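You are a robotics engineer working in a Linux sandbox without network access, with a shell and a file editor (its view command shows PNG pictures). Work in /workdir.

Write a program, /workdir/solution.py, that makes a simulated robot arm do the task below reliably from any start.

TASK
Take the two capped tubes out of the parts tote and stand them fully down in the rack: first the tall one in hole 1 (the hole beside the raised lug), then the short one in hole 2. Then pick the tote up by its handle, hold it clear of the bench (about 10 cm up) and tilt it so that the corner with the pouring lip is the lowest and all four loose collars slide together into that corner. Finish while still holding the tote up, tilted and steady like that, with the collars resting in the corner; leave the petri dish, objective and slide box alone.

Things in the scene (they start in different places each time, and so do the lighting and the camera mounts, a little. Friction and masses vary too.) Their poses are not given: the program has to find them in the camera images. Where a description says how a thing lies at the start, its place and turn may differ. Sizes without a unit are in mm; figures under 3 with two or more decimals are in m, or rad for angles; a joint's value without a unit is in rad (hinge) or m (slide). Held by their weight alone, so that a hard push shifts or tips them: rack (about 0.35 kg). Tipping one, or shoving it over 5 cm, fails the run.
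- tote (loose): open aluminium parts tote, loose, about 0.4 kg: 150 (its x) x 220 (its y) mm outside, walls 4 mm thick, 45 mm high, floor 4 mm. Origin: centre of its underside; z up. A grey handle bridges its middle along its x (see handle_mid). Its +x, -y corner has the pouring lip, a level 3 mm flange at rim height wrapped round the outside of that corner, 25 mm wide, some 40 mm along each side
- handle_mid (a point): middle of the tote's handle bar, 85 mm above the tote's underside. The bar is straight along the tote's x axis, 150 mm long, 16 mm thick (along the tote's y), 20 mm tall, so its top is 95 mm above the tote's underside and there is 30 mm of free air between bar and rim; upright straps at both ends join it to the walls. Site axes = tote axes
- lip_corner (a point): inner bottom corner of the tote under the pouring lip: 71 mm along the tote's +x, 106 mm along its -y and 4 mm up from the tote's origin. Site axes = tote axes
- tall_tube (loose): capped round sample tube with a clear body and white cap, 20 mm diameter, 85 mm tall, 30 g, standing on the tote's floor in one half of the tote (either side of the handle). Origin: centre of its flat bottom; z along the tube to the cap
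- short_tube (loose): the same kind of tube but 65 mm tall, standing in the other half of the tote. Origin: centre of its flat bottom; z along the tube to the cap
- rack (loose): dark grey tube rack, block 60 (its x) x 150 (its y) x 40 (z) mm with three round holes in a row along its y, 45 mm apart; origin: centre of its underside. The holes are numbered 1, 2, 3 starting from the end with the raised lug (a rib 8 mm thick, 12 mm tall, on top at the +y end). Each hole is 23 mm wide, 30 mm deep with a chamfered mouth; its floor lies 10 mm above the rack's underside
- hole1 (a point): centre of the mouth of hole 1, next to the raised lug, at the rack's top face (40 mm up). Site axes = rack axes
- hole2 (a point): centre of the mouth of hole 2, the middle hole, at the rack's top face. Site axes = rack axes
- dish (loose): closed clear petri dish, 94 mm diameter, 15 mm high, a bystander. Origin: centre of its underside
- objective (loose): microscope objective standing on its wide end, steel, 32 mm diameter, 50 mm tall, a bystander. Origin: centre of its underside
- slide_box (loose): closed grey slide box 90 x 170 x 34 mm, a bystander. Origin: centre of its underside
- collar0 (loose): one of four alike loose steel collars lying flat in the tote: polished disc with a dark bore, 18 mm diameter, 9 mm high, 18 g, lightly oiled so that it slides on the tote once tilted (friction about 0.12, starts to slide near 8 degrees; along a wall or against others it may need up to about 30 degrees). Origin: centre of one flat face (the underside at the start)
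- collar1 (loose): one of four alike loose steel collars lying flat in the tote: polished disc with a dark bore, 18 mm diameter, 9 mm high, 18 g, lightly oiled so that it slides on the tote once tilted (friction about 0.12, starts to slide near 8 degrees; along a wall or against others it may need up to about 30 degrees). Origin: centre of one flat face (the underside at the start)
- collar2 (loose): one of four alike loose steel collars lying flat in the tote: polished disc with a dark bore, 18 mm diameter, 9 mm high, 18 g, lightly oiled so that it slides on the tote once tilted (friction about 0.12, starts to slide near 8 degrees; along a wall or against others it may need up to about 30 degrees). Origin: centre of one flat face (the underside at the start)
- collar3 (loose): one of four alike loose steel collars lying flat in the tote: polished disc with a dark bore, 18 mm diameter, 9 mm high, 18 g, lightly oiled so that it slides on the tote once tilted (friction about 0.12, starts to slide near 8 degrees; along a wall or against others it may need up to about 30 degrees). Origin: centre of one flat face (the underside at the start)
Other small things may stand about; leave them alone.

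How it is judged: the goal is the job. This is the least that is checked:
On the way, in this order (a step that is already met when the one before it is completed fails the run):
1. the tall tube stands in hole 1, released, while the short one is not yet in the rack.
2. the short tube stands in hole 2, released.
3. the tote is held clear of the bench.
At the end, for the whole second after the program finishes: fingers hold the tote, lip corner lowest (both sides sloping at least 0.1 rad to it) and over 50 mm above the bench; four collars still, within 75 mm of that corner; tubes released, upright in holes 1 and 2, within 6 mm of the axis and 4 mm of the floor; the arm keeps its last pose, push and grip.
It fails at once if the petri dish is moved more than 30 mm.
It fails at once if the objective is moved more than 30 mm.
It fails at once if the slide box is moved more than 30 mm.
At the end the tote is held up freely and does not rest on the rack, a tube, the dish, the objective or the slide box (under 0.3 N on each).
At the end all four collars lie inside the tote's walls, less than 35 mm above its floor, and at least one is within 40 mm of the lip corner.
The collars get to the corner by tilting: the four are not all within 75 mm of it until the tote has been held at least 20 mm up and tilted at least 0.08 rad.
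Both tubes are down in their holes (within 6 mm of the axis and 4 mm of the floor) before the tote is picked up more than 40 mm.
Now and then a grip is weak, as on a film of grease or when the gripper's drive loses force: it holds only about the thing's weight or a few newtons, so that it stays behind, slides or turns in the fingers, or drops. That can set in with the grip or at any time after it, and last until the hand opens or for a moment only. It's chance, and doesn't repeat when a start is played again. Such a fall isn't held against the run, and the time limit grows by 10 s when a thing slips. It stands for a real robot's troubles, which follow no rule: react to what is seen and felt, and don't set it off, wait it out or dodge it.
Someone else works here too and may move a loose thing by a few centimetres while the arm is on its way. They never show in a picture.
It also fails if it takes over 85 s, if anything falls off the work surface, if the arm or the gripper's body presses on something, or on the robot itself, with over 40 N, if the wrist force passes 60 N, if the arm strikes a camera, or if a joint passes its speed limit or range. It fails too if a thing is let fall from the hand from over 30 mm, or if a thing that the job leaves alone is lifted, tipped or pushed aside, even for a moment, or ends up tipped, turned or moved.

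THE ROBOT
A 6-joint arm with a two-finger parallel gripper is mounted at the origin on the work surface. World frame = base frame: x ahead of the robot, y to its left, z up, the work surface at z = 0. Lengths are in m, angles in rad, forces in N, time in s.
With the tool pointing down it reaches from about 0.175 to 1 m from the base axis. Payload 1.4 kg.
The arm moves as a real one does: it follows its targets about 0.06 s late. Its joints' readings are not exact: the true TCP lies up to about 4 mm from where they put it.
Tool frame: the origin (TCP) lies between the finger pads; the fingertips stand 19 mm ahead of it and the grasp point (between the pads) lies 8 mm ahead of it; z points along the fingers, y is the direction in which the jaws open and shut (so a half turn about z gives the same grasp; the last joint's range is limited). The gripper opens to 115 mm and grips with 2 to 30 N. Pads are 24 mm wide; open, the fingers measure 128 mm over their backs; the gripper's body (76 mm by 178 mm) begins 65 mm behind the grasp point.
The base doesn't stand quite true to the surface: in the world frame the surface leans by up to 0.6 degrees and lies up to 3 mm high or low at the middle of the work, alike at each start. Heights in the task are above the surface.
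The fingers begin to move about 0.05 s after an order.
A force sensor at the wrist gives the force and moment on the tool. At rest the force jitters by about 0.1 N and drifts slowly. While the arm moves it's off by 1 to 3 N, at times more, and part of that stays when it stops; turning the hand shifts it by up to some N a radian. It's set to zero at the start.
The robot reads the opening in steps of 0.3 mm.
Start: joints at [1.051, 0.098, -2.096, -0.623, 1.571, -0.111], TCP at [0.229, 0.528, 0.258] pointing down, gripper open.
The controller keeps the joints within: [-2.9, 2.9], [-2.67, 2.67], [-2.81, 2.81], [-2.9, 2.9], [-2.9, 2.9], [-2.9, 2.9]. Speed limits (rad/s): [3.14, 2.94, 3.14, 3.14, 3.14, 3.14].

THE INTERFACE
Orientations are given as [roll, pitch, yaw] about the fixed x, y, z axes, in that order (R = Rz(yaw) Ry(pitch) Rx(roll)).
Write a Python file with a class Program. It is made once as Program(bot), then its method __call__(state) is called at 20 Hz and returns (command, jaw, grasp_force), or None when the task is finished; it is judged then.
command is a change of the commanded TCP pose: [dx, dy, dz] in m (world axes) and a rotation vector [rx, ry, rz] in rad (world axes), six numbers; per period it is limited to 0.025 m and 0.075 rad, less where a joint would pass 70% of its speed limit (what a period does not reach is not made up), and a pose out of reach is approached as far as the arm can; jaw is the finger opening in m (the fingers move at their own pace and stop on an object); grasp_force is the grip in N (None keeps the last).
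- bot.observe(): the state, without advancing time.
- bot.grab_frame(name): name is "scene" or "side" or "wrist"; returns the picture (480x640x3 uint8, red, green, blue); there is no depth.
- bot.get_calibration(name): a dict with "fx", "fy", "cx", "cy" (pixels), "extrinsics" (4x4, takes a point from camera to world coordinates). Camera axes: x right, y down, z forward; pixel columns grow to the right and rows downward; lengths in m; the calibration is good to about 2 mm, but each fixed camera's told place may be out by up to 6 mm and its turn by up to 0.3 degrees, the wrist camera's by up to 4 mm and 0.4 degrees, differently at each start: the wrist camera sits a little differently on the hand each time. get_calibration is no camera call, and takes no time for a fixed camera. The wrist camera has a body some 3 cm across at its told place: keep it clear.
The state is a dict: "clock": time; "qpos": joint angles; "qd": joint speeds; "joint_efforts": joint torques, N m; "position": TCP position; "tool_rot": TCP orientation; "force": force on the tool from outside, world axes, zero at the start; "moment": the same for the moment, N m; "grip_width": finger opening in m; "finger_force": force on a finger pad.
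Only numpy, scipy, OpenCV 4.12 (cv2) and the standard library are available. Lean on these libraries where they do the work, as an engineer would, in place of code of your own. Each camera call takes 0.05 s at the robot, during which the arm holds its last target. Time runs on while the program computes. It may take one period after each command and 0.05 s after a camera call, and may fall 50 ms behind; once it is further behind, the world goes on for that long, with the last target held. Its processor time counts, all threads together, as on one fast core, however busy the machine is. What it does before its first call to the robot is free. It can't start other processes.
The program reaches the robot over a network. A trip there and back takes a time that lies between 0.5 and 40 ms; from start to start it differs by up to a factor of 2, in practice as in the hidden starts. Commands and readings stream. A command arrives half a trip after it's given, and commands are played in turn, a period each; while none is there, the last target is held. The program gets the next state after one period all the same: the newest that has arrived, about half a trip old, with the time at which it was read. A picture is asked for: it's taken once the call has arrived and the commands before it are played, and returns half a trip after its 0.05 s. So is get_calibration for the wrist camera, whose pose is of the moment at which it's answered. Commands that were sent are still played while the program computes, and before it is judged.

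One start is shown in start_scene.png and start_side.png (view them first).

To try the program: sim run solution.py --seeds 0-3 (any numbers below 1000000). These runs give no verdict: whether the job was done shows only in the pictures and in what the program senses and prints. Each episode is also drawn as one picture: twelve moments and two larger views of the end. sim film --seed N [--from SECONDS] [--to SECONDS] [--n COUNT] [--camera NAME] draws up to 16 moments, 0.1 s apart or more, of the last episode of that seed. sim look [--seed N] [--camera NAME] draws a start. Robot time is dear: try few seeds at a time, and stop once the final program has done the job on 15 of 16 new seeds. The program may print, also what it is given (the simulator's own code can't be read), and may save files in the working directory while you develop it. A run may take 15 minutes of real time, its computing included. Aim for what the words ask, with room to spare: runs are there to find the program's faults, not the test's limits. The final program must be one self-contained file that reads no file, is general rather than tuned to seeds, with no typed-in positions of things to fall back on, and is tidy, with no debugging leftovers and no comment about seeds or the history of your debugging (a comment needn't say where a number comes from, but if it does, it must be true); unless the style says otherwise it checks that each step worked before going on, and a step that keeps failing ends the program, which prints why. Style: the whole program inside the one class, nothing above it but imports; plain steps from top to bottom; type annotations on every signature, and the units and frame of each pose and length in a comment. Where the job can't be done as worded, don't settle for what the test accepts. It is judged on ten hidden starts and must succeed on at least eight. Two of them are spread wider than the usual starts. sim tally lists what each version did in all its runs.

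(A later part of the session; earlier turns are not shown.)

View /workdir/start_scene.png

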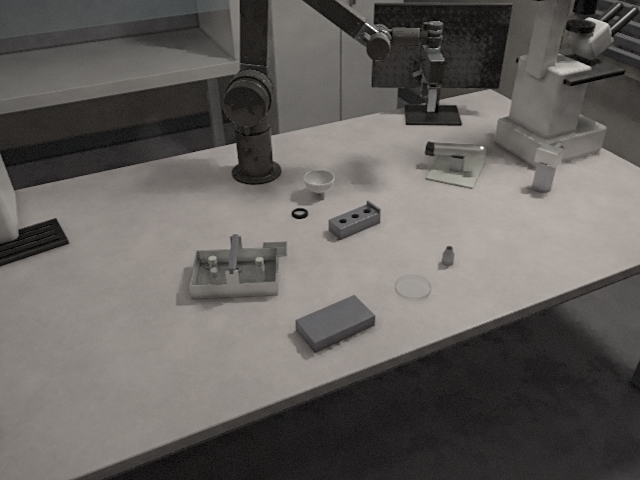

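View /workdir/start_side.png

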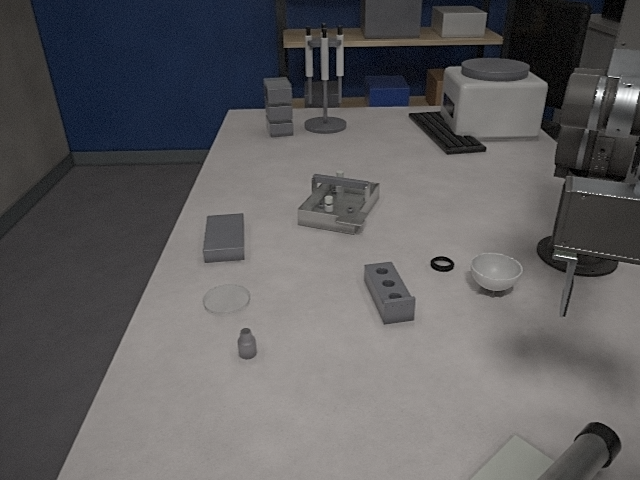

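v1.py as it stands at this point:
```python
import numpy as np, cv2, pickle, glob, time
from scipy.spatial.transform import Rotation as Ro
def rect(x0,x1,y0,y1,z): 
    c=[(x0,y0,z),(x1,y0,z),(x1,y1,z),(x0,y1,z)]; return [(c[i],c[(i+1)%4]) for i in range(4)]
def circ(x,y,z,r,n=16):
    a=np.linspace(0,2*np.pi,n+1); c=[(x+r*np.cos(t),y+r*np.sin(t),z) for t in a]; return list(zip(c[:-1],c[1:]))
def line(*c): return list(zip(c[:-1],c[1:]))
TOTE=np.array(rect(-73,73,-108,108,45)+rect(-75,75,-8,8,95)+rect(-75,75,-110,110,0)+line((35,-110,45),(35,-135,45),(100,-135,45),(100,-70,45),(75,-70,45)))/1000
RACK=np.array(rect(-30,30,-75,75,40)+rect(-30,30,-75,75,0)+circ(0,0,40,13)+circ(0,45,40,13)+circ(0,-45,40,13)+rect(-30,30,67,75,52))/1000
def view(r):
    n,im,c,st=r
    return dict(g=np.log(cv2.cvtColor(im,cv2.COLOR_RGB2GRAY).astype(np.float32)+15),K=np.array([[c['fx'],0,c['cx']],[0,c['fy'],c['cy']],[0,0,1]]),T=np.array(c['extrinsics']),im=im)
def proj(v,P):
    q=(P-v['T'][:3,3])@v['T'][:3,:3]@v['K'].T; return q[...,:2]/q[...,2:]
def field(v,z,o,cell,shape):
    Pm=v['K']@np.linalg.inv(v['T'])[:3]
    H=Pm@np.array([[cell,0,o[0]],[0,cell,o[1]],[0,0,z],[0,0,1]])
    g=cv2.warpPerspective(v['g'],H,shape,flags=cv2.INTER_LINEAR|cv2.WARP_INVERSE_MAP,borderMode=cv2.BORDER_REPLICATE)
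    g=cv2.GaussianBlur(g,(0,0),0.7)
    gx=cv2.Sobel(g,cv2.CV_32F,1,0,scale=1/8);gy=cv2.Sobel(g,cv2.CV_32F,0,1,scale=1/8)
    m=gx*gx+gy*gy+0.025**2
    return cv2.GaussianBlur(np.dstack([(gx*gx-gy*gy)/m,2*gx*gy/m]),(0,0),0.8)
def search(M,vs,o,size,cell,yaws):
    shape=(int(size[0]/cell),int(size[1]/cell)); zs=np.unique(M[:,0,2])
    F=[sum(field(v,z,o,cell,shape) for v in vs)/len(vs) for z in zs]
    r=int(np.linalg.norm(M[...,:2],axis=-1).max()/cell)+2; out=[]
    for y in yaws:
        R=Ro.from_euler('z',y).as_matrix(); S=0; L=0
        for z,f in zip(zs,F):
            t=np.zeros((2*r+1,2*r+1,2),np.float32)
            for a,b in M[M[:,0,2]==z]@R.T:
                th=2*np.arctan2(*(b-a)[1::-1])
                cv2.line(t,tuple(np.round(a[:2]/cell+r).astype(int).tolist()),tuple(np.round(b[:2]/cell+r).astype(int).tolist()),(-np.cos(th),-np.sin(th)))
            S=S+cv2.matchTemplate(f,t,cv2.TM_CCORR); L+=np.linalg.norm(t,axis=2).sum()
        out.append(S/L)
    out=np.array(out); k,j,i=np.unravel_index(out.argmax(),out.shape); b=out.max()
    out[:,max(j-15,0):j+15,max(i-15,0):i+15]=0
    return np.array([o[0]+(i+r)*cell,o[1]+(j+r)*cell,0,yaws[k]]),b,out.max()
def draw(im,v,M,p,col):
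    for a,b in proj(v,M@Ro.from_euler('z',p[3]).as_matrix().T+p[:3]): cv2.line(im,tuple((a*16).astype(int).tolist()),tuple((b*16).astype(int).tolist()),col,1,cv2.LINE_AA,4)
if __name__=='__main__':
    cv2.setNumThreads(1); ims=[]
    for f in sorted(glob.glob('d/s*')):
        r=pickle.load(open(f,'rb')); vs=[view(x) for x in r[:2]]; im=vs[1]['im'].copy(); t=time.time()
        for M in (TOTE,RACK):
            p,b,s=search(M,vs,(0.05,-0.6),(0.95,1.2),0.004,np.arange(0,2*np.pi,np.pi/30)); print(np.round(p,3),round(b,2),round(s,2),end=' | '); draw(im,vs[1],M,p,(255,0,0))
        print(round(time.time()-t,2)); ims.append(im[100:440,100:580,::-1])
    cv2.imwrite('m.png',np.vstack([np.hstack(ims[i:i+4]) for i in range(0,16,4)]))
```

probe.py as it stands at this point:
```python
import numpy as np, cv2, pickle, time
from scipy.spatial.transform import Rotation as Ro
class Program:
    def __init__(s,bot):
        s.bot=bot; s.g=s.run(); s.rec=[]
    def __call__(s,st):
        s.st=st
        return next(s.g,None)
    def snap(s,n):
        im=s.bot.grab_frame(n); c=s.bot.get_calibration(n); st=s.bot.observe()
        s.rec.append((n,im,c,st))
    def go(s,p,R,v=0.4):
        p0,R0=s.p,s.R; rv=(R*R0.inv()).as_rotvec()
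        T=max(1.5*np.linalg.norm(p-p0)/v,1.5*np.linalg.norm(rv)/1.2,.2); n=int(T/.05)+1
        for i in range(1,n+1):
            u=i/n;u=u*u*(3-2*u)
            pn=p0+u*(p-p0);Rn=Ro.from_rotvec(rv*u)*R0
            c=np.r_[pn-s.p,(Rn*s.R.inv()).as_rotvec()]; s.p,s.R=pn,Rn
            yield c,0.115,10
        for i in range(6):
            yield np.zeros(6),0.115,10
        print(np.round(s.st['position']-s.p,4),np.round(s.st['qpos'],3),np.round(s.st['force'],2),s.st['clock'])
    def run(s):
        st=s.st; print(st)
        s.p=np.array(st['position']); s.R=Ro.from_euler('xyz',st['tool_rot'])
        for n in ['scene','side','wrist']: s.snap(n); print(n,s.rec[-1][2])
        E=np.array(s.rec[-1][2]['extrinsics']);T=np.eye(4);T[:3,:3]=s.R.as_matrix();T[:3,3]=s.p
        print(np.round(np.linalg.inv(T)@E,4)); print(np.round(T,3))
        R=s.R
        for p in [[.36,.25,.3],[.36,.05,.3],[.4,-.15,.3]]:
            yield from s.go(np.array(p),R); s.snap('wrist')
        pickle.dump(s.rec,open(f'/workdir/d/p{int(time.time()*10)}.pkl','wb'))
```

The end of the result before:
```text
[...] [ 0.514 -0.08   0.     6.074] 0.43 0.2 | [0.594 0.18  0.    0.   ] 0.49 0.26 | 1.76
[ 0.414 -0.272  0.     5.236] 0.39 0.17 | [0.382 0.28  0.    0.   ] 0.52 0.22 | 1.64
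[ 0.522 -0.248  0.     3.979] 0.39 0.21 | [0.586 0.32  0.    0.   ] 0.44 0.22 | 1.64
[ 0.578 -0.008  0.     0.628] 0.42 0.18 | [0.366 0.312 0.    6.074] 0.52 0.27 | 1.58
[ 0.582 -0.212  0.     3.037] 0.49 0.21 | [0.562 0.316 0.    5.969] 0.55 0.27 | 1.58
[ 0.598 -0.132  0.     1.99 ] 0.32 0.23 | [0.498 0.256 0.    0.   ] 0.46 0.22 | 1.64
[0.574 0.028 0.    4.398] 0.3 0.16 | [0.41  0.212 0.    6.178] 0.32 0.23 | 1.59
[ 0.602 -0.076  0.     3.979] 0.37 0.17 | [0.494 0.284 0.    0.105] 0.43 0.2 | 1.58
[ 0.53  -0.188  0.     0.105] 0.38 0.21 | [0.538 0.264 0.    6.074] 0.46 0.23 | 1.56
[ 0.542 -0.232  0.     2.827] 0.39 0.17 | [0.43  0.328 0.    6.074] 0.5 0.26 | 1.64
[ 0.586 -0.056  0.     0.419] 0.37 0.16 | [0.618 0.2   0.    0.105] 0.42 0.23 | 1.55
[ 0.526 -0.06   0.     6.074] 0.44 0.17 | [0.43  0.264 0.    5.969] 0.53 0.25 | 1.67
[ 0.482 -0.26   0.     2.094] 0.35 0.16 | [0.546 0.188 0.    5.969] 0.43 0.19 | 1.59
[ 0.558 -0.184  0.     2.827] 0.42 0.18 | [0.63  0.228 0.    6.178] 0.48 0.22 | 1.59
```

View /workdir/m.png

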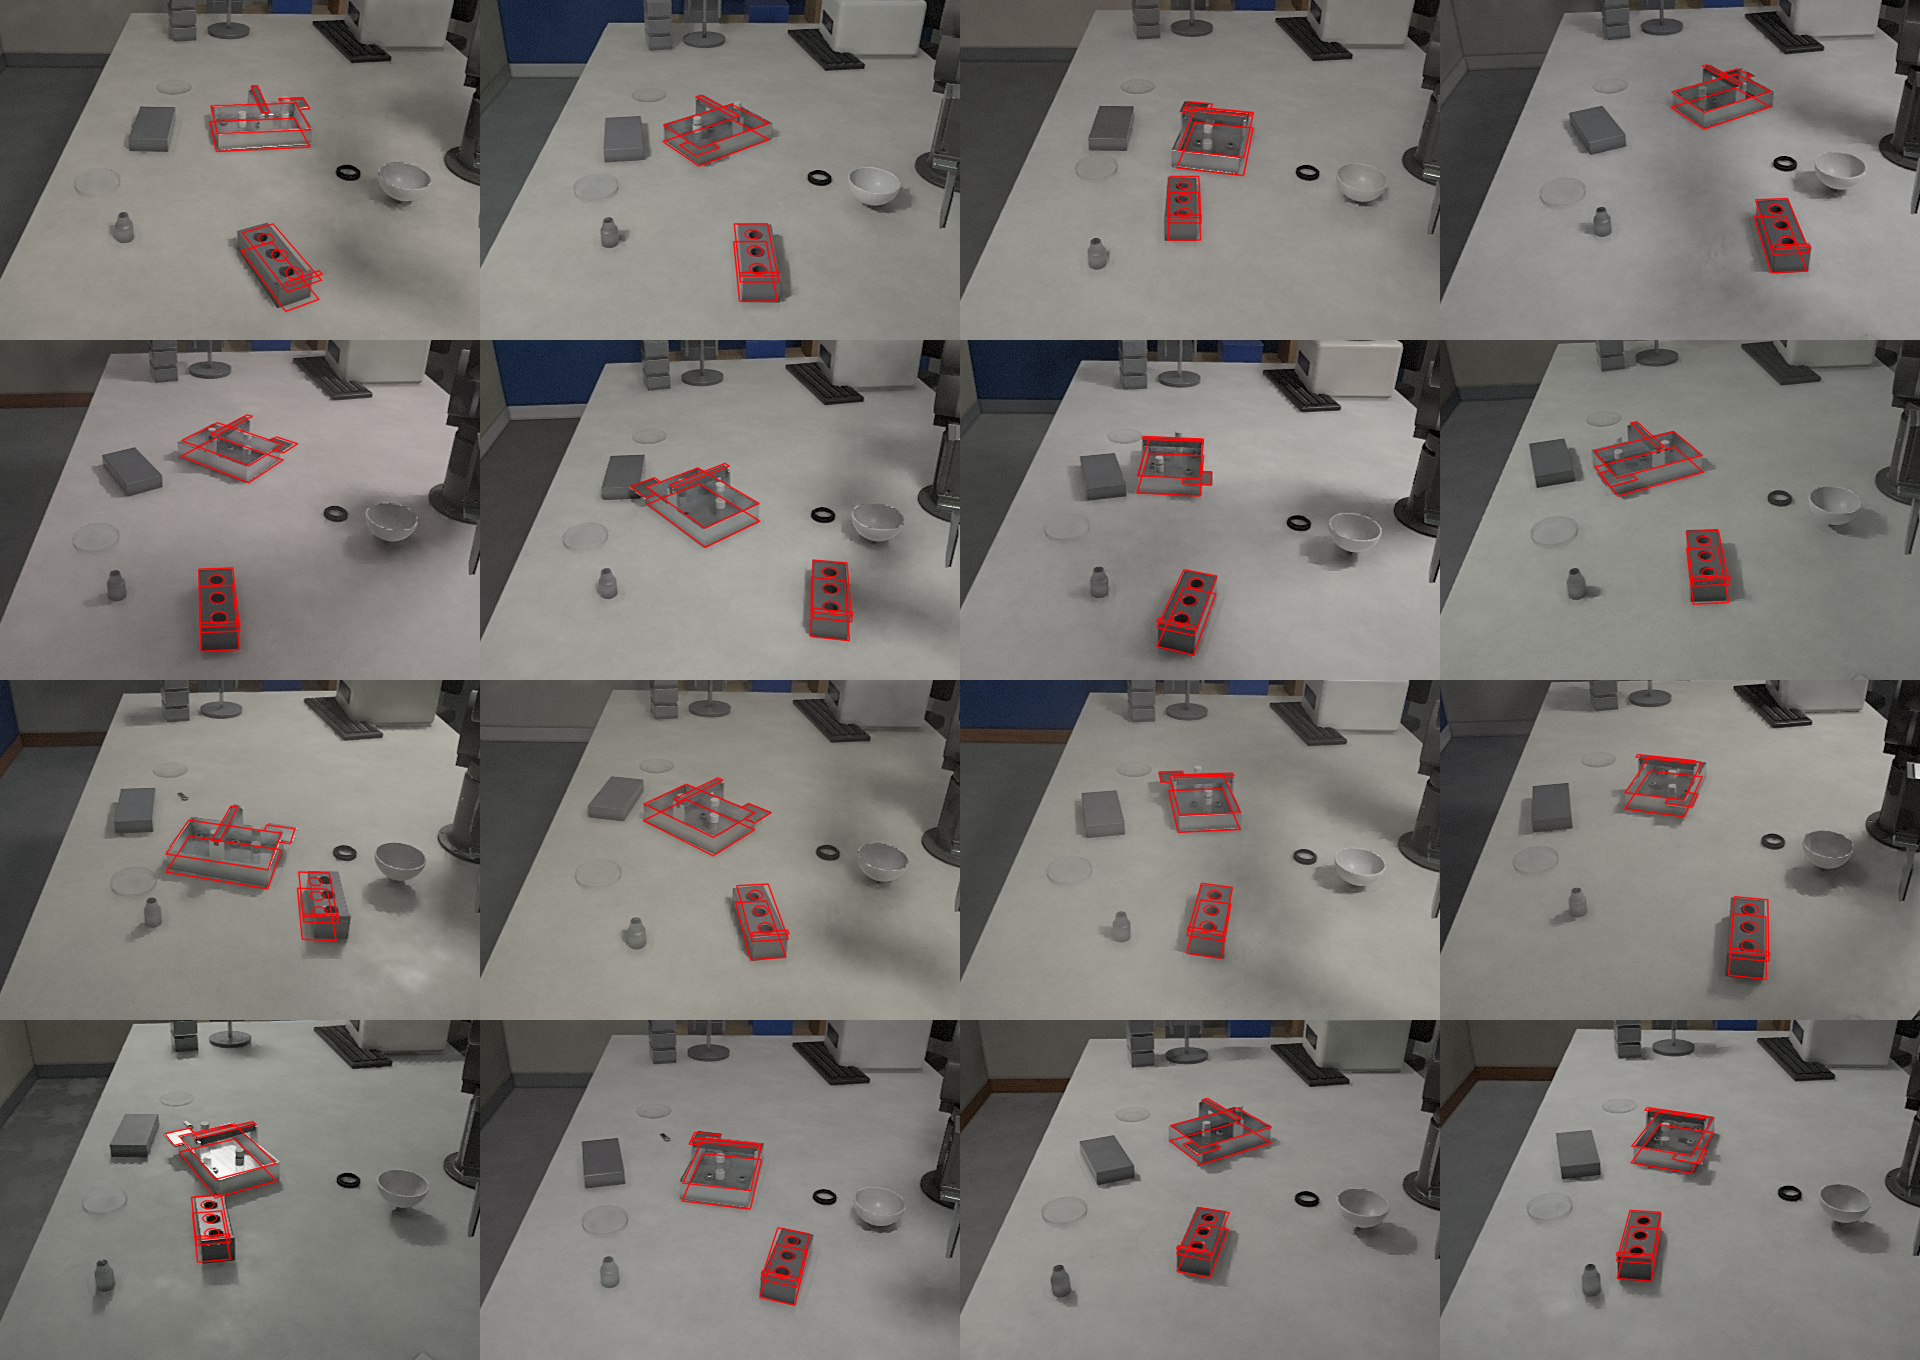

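```bash
cd /workdir; python3 - <<'E'
v=open('v1.py').read().split("if __name__")[0]
p=open('probe.py').read().split("    def run(s):")[0].replace("yield c,0.115,10","yield c,s.jaw,10").replace("np.zeros(6),0.115,10","np.zeros(6),s.jaw,10")
open('probe2.py','w').write(v+p+'''    def run(s):
        st=s.st; s.jaw=0.115
        s.p=np.array(st['position']); s.R=Ro.from_euler('xyz',st['tool_rot'])
        for n in ['scene','side','wrist']: s.snap(n)
        vs=[view(x) for x in s.rec[:2]]
        T,K=[search(M,vs,(0.15,-0.5),(0.7,1.0),0.004,np.arange(0,2*np.pi,np.pi/30))[0] for M in (TOTE,RACK)]
        def pose(xy,yaw,off,z):
            yaw=(yaw+np.pi/2)%np.pi-np.pi/2
            R=Ro.from_euler('xyz',[np.pi,0,yaw]); p=np.r_[xy[:2],z]+R.apply(off); return p,R
        yield from s.go(*pose(K,K[3]+np.pi/2,[-.055,0,0],.17)); s.snap('wrist')
        yield from s.go(*pose(K,K[3]+np.pi/2,[0,0,0],.13)); s.snap('wrist')
        yield from s.go(*pose(T,T[3],[-.05,-.05,0],.19)); s.snap('wrist')
        yield from s.go(*pose(T,T[3],[-.05,.05,0],.19)); s.snap('wrist')
        s.jaw=0.05
        yield from s.go(*pose(T,T[3],[0,.055,0],.135)); s.snap('wrist')
        pickle.dump((s.rec,T,K),open(f'/workdir/d/c{time.time():.3f}.pkl','wb'))
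''')
E
sim run probe2.py --seeds 4,8,10,12 | grep -v -e drawn;  python3 -c "
import cv2,numpy as np,pickle,glob
R=[pickle.load(open(f,'rb'))[0] for f in sorted(glob.glob('d/c*'))]
cv2.imwrite('m.png',np.vstack([np.hstack([r[i][1][...,::-1] for i in (3,5,7)]) for r in R]))"
```

View /workdir/m.png

```text
seed 4: ran (12.06 s, 1.08 s of it while the program computed)
  peaks (forces smoothed over 0.04 s; joint_speed as a share of its limit): {'wrist_N': 2.57, 'joint_speed': 0.56}
  printed:
    [0.0005 0.0005 0.0008] [ 0.478  0.473 -1.839 -0.741  1.569  2.049] [0.69 0.67 0.  ] 5.05
    [0.0027 0.0016 0.0029] [ 0.405  0.495 -1.928 -0.856  1.569  1.976] [1.12 0.69 0.46] 5.7417
    [0.0006 0.0007 0.0013] [-0.632  0.098 -2.296 -0.824  1.573 -1.47 ] [-0.11  0.27  0.18] 9.1833
    [-0.0024  0.0026 -0.    ] [-0.649  0.286 -2.059 -0.771  1.573 -1.486] [-0.23 -0.13  0.12] 9.9667
    [0.0007 0.0006 0.0042] [-0.569  0.418 -2.035 -0.889  1.573 -1.407] [-0.1  -0.04  0.42] 10.6583
seed 8: ran (8.12 s, 1.09 s of it while the program computed)
  peaks (forces smoothed over 0.04 s; joint_speed as a share of its limit): {'wrist_N': 2.53, 'joint_speed': 0.35}; upsets: ['rack was moved 16 mm at 2.4 s']
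  printed:
    [-0.0001  0.0006  0.0009] [ 0.224 -0.036 -2.506 -0.9    1.573 -1.242] [0.15 0.13 0.07] 3.2167
    [0.001  0.0011 0.0037] [ 0.339  0.143 -2.463 -1.042  1.573 -1.128] [ 0.7  -0.03  0.32] 3.9083
    [-0.0004  0.0009  0.0008] [-0.132  0.085 -2.311 -0.826  1.573 -1.389] [0.2  0.14 0.01] 5.25
    [-0.0029  0.0018 -0.    ] [-0.162  0.273 -2.078 -0.777  1.573 -1.419] [ 0.1  -0.18  0.09] 6.0333
    [0.0011 0.0006 0.0048] [-0.084  0.411 -2.046 -0.893  1.573 -1.341] [0.35 0.1  0.48] 6.725
seed 10: ran (8.98 s, 1.07 s of it while the program computed)
  peaks (forces smoothed over 0.04 s; joint_speed as a share of its limit): {'wrist_N': 2.6, 'joint_speed': 0.37}
  printed:
    [0.0001 0.0006 0.0009] [ 0.267  0.242 -2.185 -0.857  1.572 -1.094] [-0.17 -0.01  0.01] 3.325
    [0.0001 0.001  0.0031] [ 0.35   0.379 -2.12  -0.933  1.573 -1.012] [-0.09 -0.09  0.04] 4.0333
    [-0.0001  0.0008  0.0009] [-0.421  0.053 -2.347 -0.831  1.571 -0.526] [ 0.23  0.3  -0.15] 6.05
    [-0.0007  0.002   0.0001] [-0.58   0.15  -2.237 -0.816  1.572 -0.686] [0.02 0.23 0.08] 6.8583
    [0.0002 0.002  0.004 ] [-0.532  0.347 -2.15  -0.932  1.572 -0.638] [-0.15  0.12  0.6 ] 7.5667
seed 12: ran (11.38 s, 1.11 s of it while the program computed)
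  peaks (forces smoothed over 0.04 s; joint_speed as a share of its limit): {'wrist_N': 2.59, 'joint_speed': 0.46}
  printed:
    [0.0004 0.0004 0.0009] [ 0.299  0.415 -1.931 -0.775  1.569  1.765] [0.05 0.4  0.1 ] 4.95
    [0.0017 0.001  0.0022] [ 0.216  0.465 -1.98  -0.877  1.569  1.682] [0.25 0.32 0.  ] 5.6583
    [0.0008 0.001  0.0019] [-0.18   0.106 -2.286 -0.825  1.572 -0.6  ] [-0.07  0.3   0.07] 8.4667
    [-0.0015  0.0015 -0.0001] [-0.325  0.212 -2.16  -0.8    1.572 -0.744] [-0.06  0.34  0.12] 9.2667
    [-0.0002  0.0018  0.0039] [-0.274  0.396 -2.073 -0.903  1.572 -0.695] [0.05 0.24 0.77] 9.9667
4 run
```

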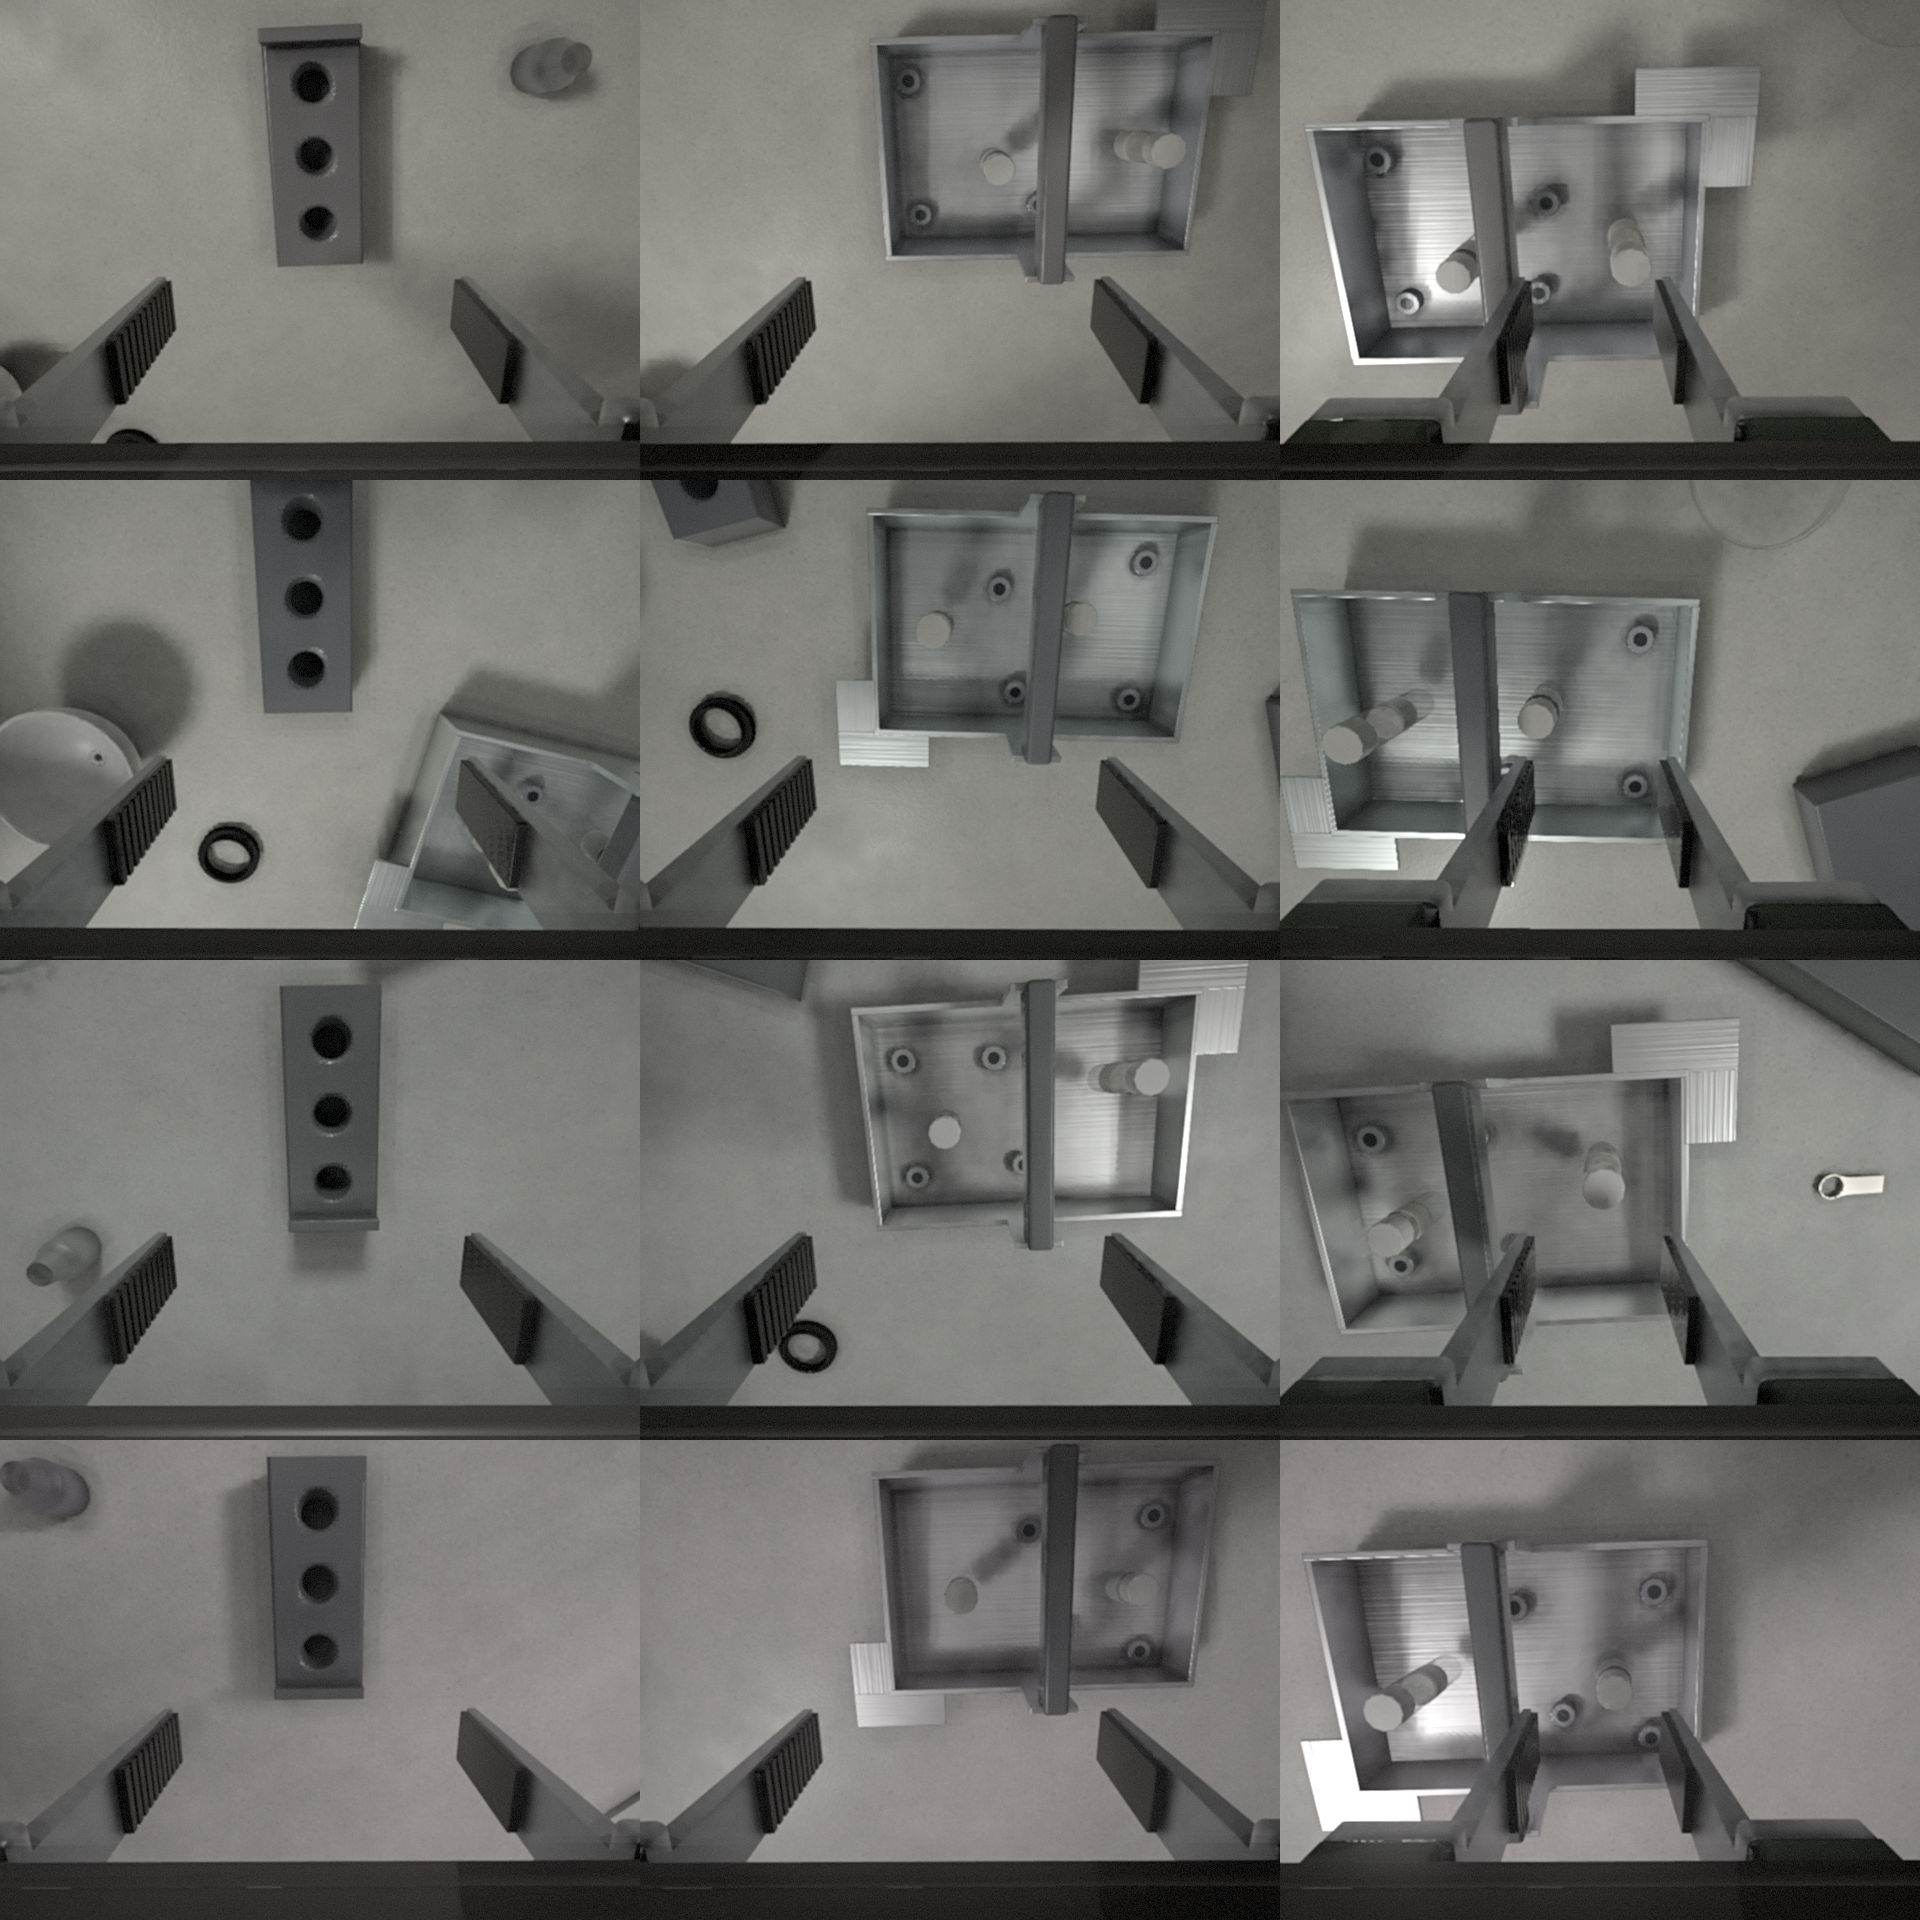

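```bash
cd /workdir; python3 -c "
import cv2,numpy as np,pickle,glob
R=[pickle.load(open(f,'rb'))[0] for f in sorted(glob.glob('d/c*'))]
def c(i,j,x,y): 
    a=R[i][j][1][y:y+160,x:x+160,::-1]; return cv2.resize(cv2.normalize(a,None,0,255,cv2.NORM_MINMAX),None,fx=4,fy=4,interpolation=cv2.INTER_CUBIC)
cv2.imwrite('m.png',np.vstack([np.hstack([c(1,7,20,160),c(3,7,50,160),c(3,5,420,70)]),np.hstack([c(0,3,230,10),c(0,3,60,260),c(0,3,430,260)])]))"
```

View /workdir/m.png

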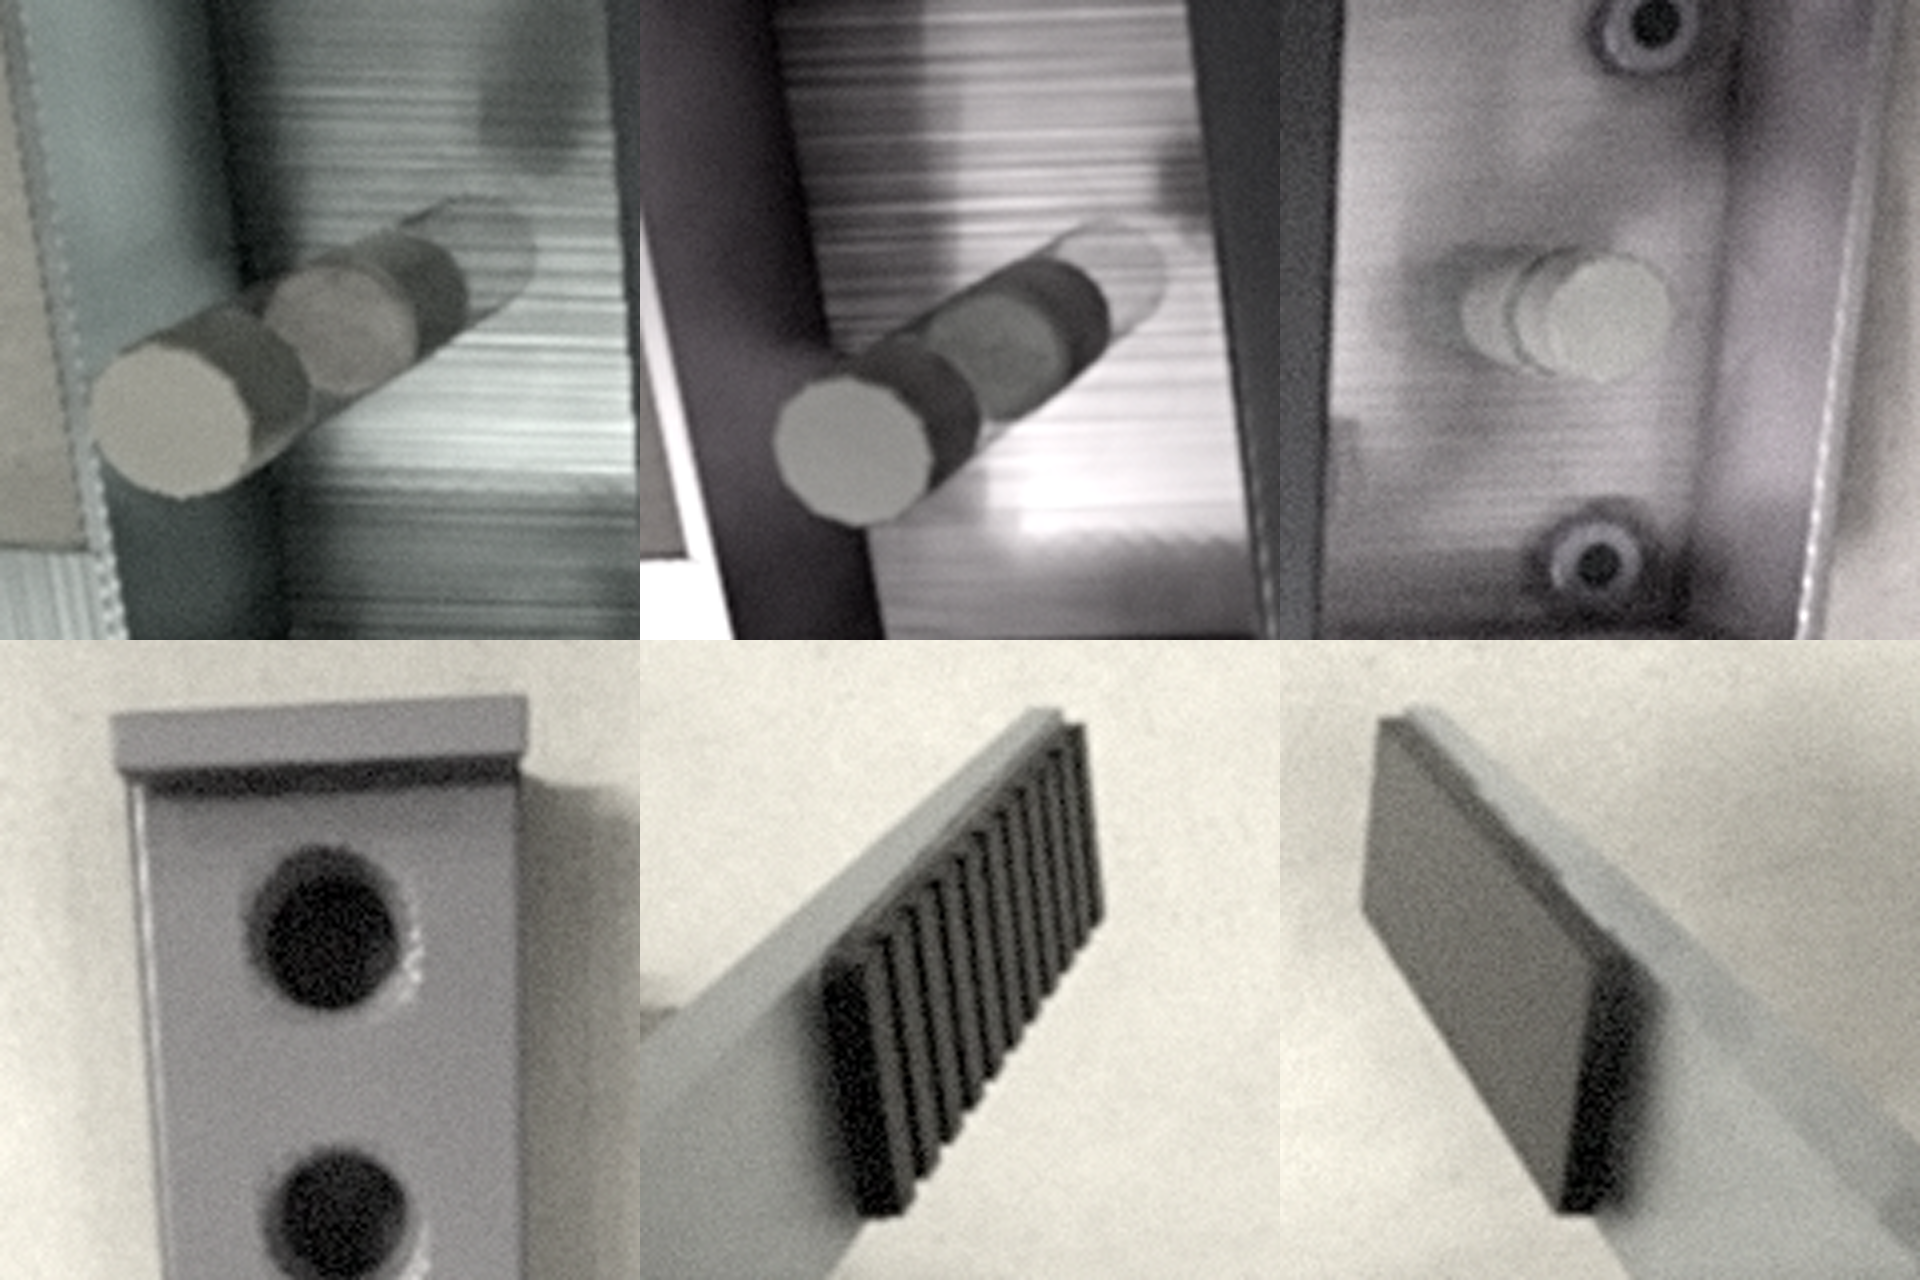

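```bash
cd /workdir; cat > v2.py <<'E'
import numpy as np, cv2, pickle, glob, time
from scipy.spatial.transform import Rotation as Ro
from scipy.optimize import least_squares
cv2.setNumThreads(1)
def pose(p,yaw=0):
    T=np.eye(4);T[:3,:3]=Ro.from_euler('z',yaw).as_matrix();T[:3,3]=p;return T
def tool(st):
    T=np.eye(4);T[:3,:3]=Ro.from_euler('xyz',st['tool_rot']).as_matrix();T[:3,3]=st['position'];return T
def view(r):
    n,im,c,st=r
    L=np.log(im.astype(np.float32)+15)
    g=cv2.GaussianBlur(L.mean(2),(0,0),.7)
    return dict(g=g,K=np.array([[c['fx'],0,c['cx']],[0,c['fy'],c['cy']],[0,0,1]]),T=np.array(c['extrinsics']),im=im,tool=tool(st),w=st['grip_width'])
def proj(v,P):
    q=(P-v['T'][:3,3])@v['T'][:3,:3]@v['K'].T; return q[...,:2]/q[...,2:]
def ap(T,P): return P@T[:3,:3].T+T[:3,3]
def edge(v,P,D,r,pol=0):
    u=proj(v,P);t=proj(v,P+1e-4*D)-u;t/=np.linalg.norm(t,axis=1)[:,None];n=t[:,::-1]*[-1,1]
    s=np.arange(-r-1,r+1.01,.5); G=0
    for k in(-1,0,1):
        q=(u[:,None]+s[:,None]*n[:,None]+k*t[:,None]).astype(np.float32)
        G=G+cv2.remap(v['g'],q[...,0],q[...,1],cv2.INTER_LINEAR)/3
    d=np.abs(G[:,2:]-G[:,:-2]); s=s[1:-1]
    i=d[:,1:-1].argmax(1)+1;a,b,c=[d[np.arange(len(d)),i+k] for k in(-1,0,1)]
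    off=s[i]+.5*np.clip(.5*(a-c)/(a-2*b+c-1e-9),-.5,.5)
    return u+off[:,None]*n,n,b*((b>=a)&(b>=c))
def dT(x):
    T=np.eye(4);T[:3,:3]=Ro.from_rotvec(x[3:]).as_matrix();T[:3,3]=x[:3];return T
E
cat > fing.py <<'E'
from v2 import *
R=[pickle.load(open(f,'rb')) for f in sorted(glob.glob('d/s*'))]
V=[view(r[2]) for r in R]
for v in V: v['T']=np.linalg.inv(v['tool'])@v['T']
# g: tip z, half width, finger back: x, y at tip, y at root
def model(g,w):
    P=[];D=[];I=[]
    for s in(-1,1):
        h=w/2*1000
        for k,(a,b,n) in enumerate([((-9,h,g[0]),(9,h,g[0]),12),((-g[1],h,-20),(-g[1],h,15),14),((g[2],h+g[3],15),(g[4],h+g[5],-40),14)]):
            a=np.array(a)*[1,s,1]/1000;b=np.array(b)*[1,s,1]/1000
            P.append(np.linspace(a,b,n));D.append(np.tile((b-a)/np.linalg.norm(b-a),(n,1)));I+=[k+(3 if s>0 else 0)]*n
    return np.vstack(P),np.vstack(D),np.array(I)
g=np.array([18.,11,12,7,12,12]); X=np.zeros((16,6)); sig=np.array([2e-3]*3+[3.5e-3]*3)
C=V[0]['T'].copy()
def cam(v,x): 
    v=dict(v);v['T']=C@dT(x);return v
for r in(12,8,4,3,2):
    E=[]
    for v,x in zip(V,X):
        P,D,I=model(g,v['w']);E.append(edge(cam(v,x),P,D,r))
    def res(p):
        g=p[:6];X=p[6:].reshape(16,6)*sig;o=[]
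        for v,x,(u,n,w) in zip(V,X,E):
            P,D,I=model(g,v['w']);o.append(((proj(cam(v,x),P)-u)*n).sum(1)*(w>.02)/1.)
        return np.r_[np.concatenate(o),p[6:],(g[2]-12)*10,(g[4]-12)*10]
    s=least_squares(res,np.r_[g,(X/sig).ravel()],loss='soft_l1',max_nfev=15);g=s.x[:6];X=s.x[6:].reshape(16,6)*sig
print(g);print(np.round(X*[1e3,1e3,1e3,57,57,57],2)); print(np.round((X*[1e3,1e3,1e3,57,57,57]).mean(0),2))
f=s.fun[:16*80].reshape(16,80);print(np.round(f.mean(0),2),f.std(0).round(2))
ims=[]
for v,x in list(zip(V,X))[:4]:
    im=cv2.resize(v['im'][250:],None,fx=3,fy=3)
    for u in proj(cam(v,x),model(g,v['w'])[0]): cv2.circle(im,(int(u[0]*3+1.5),int((u[1]-250)*3+1.5)),2,(0,0,255),-1)
    ims.append(im)
cv2.imwrite('m.png',np.vstack(ims[:2]))
E
python3 fing.py
```

View /workdir/m.png

```text
[17.76270188 10.07681664 11.9967134   2.19499564 12.00040639 10.38077223]
[[-1.6  -1.75  0.13 -0.    0.11  0.38]
 [-0.62  0.64  1.18  0.07  0.07  0.2 ]
 [-0.89 -1.86 -1.64  0.08 -0.06 -0.04]
 [ 2.04 -0.99 -0.22  0.01  0.12  0.19]
 [-0.57  2.22 -3.25  0.01  0.08  0.27]
 [-1.16  3.72 -1.27 -0.02 -0.07 -0.02]
 [-1.55 -0.18  2.33  0.04  0.04  0.27]
 [ 0.56  0.45  0.44  0.05  0.04  0.18]
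 [ 1.07 -0.45  0.33 -0.   -0.05 -0.02]
 [-1.95  0.29  0.26 -0.01 -0.04  0.05]
 [ 1.93 -1.08 -2.77 -0.    0.13  0.26]
 [-1.52 -1.39 -2.64  0.21 -0.05  0.03]
 [-0.18  1.27  2.28  0.03  0.06  0.11]
 [-2.3  -0.08  1.17 -0.08 -0.09 -0.02]
 [-1.33 -1.18 -0.48 -0.    0.02  0.15]
 [ 2.92  0.68  1.84  0.01  0.09  0.08]]
[-0.32  0.02 -0.15  0.02  0.03  0.13]
[ 0.06  0.01  0.    0.11  0.03  0.05  0.05  0.    0.06  0.01  0.01 -0.03
  0.57 -0.39 -0.03  0.21 -0.13 -0.01 -0.06 -0.21  0.1  -0.02 -0.16  0.08
 -0.17 -0.16  0.57 -0.08  0.6   0.33  0.    0.    0.    0.   -2.13 -1.31
 -0.41  0.5   1.55  0.12 -0.04  0.01  0.08  0.03  0.    0.09  0.02  0.04
  0.06  0.02  0.06  0.02 -0.01 -0.05 -0.11 -0.11 -0.   -0.1  -0.04  0.02
 -0.02  0.04  0.03  0.03  0.02  0.04  0.4  -0.34 -0.71 -0.58  0.    0.
 -0.07  0.17  0.41  1.71  1.31  0.32 -0.66 -1.33] [0.22 0.29 0.2  0.15 0.2  0.2  0.18 0.17 0.15 0.24 0.18 0.25 0.25 0.17
 0.15 0.2  0.17 0.11 0.17 0.16 0.17 0.19 0.08 0.17 0.12 0.17 0.68 0.56
 0.56 0.68 0.   0.   0.   0.   0.14 0.19 0.18 0.22 0.25 0.45 0.18 0.12
 0.09 0.13 0.11 0.15 0.17 0.11 0.15 0.15 0.14 0.18 0.48 0.26 0.21 0.24
 0.15 0.19 0.14 0.13 0.14 0.13 0.12 0.13 0.16 0.12 0.3  0.63 0.68 0.75
 0.   0.   0.28 0.67 0.86 0.75 0.54 0.29 0.29 0.64]
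```

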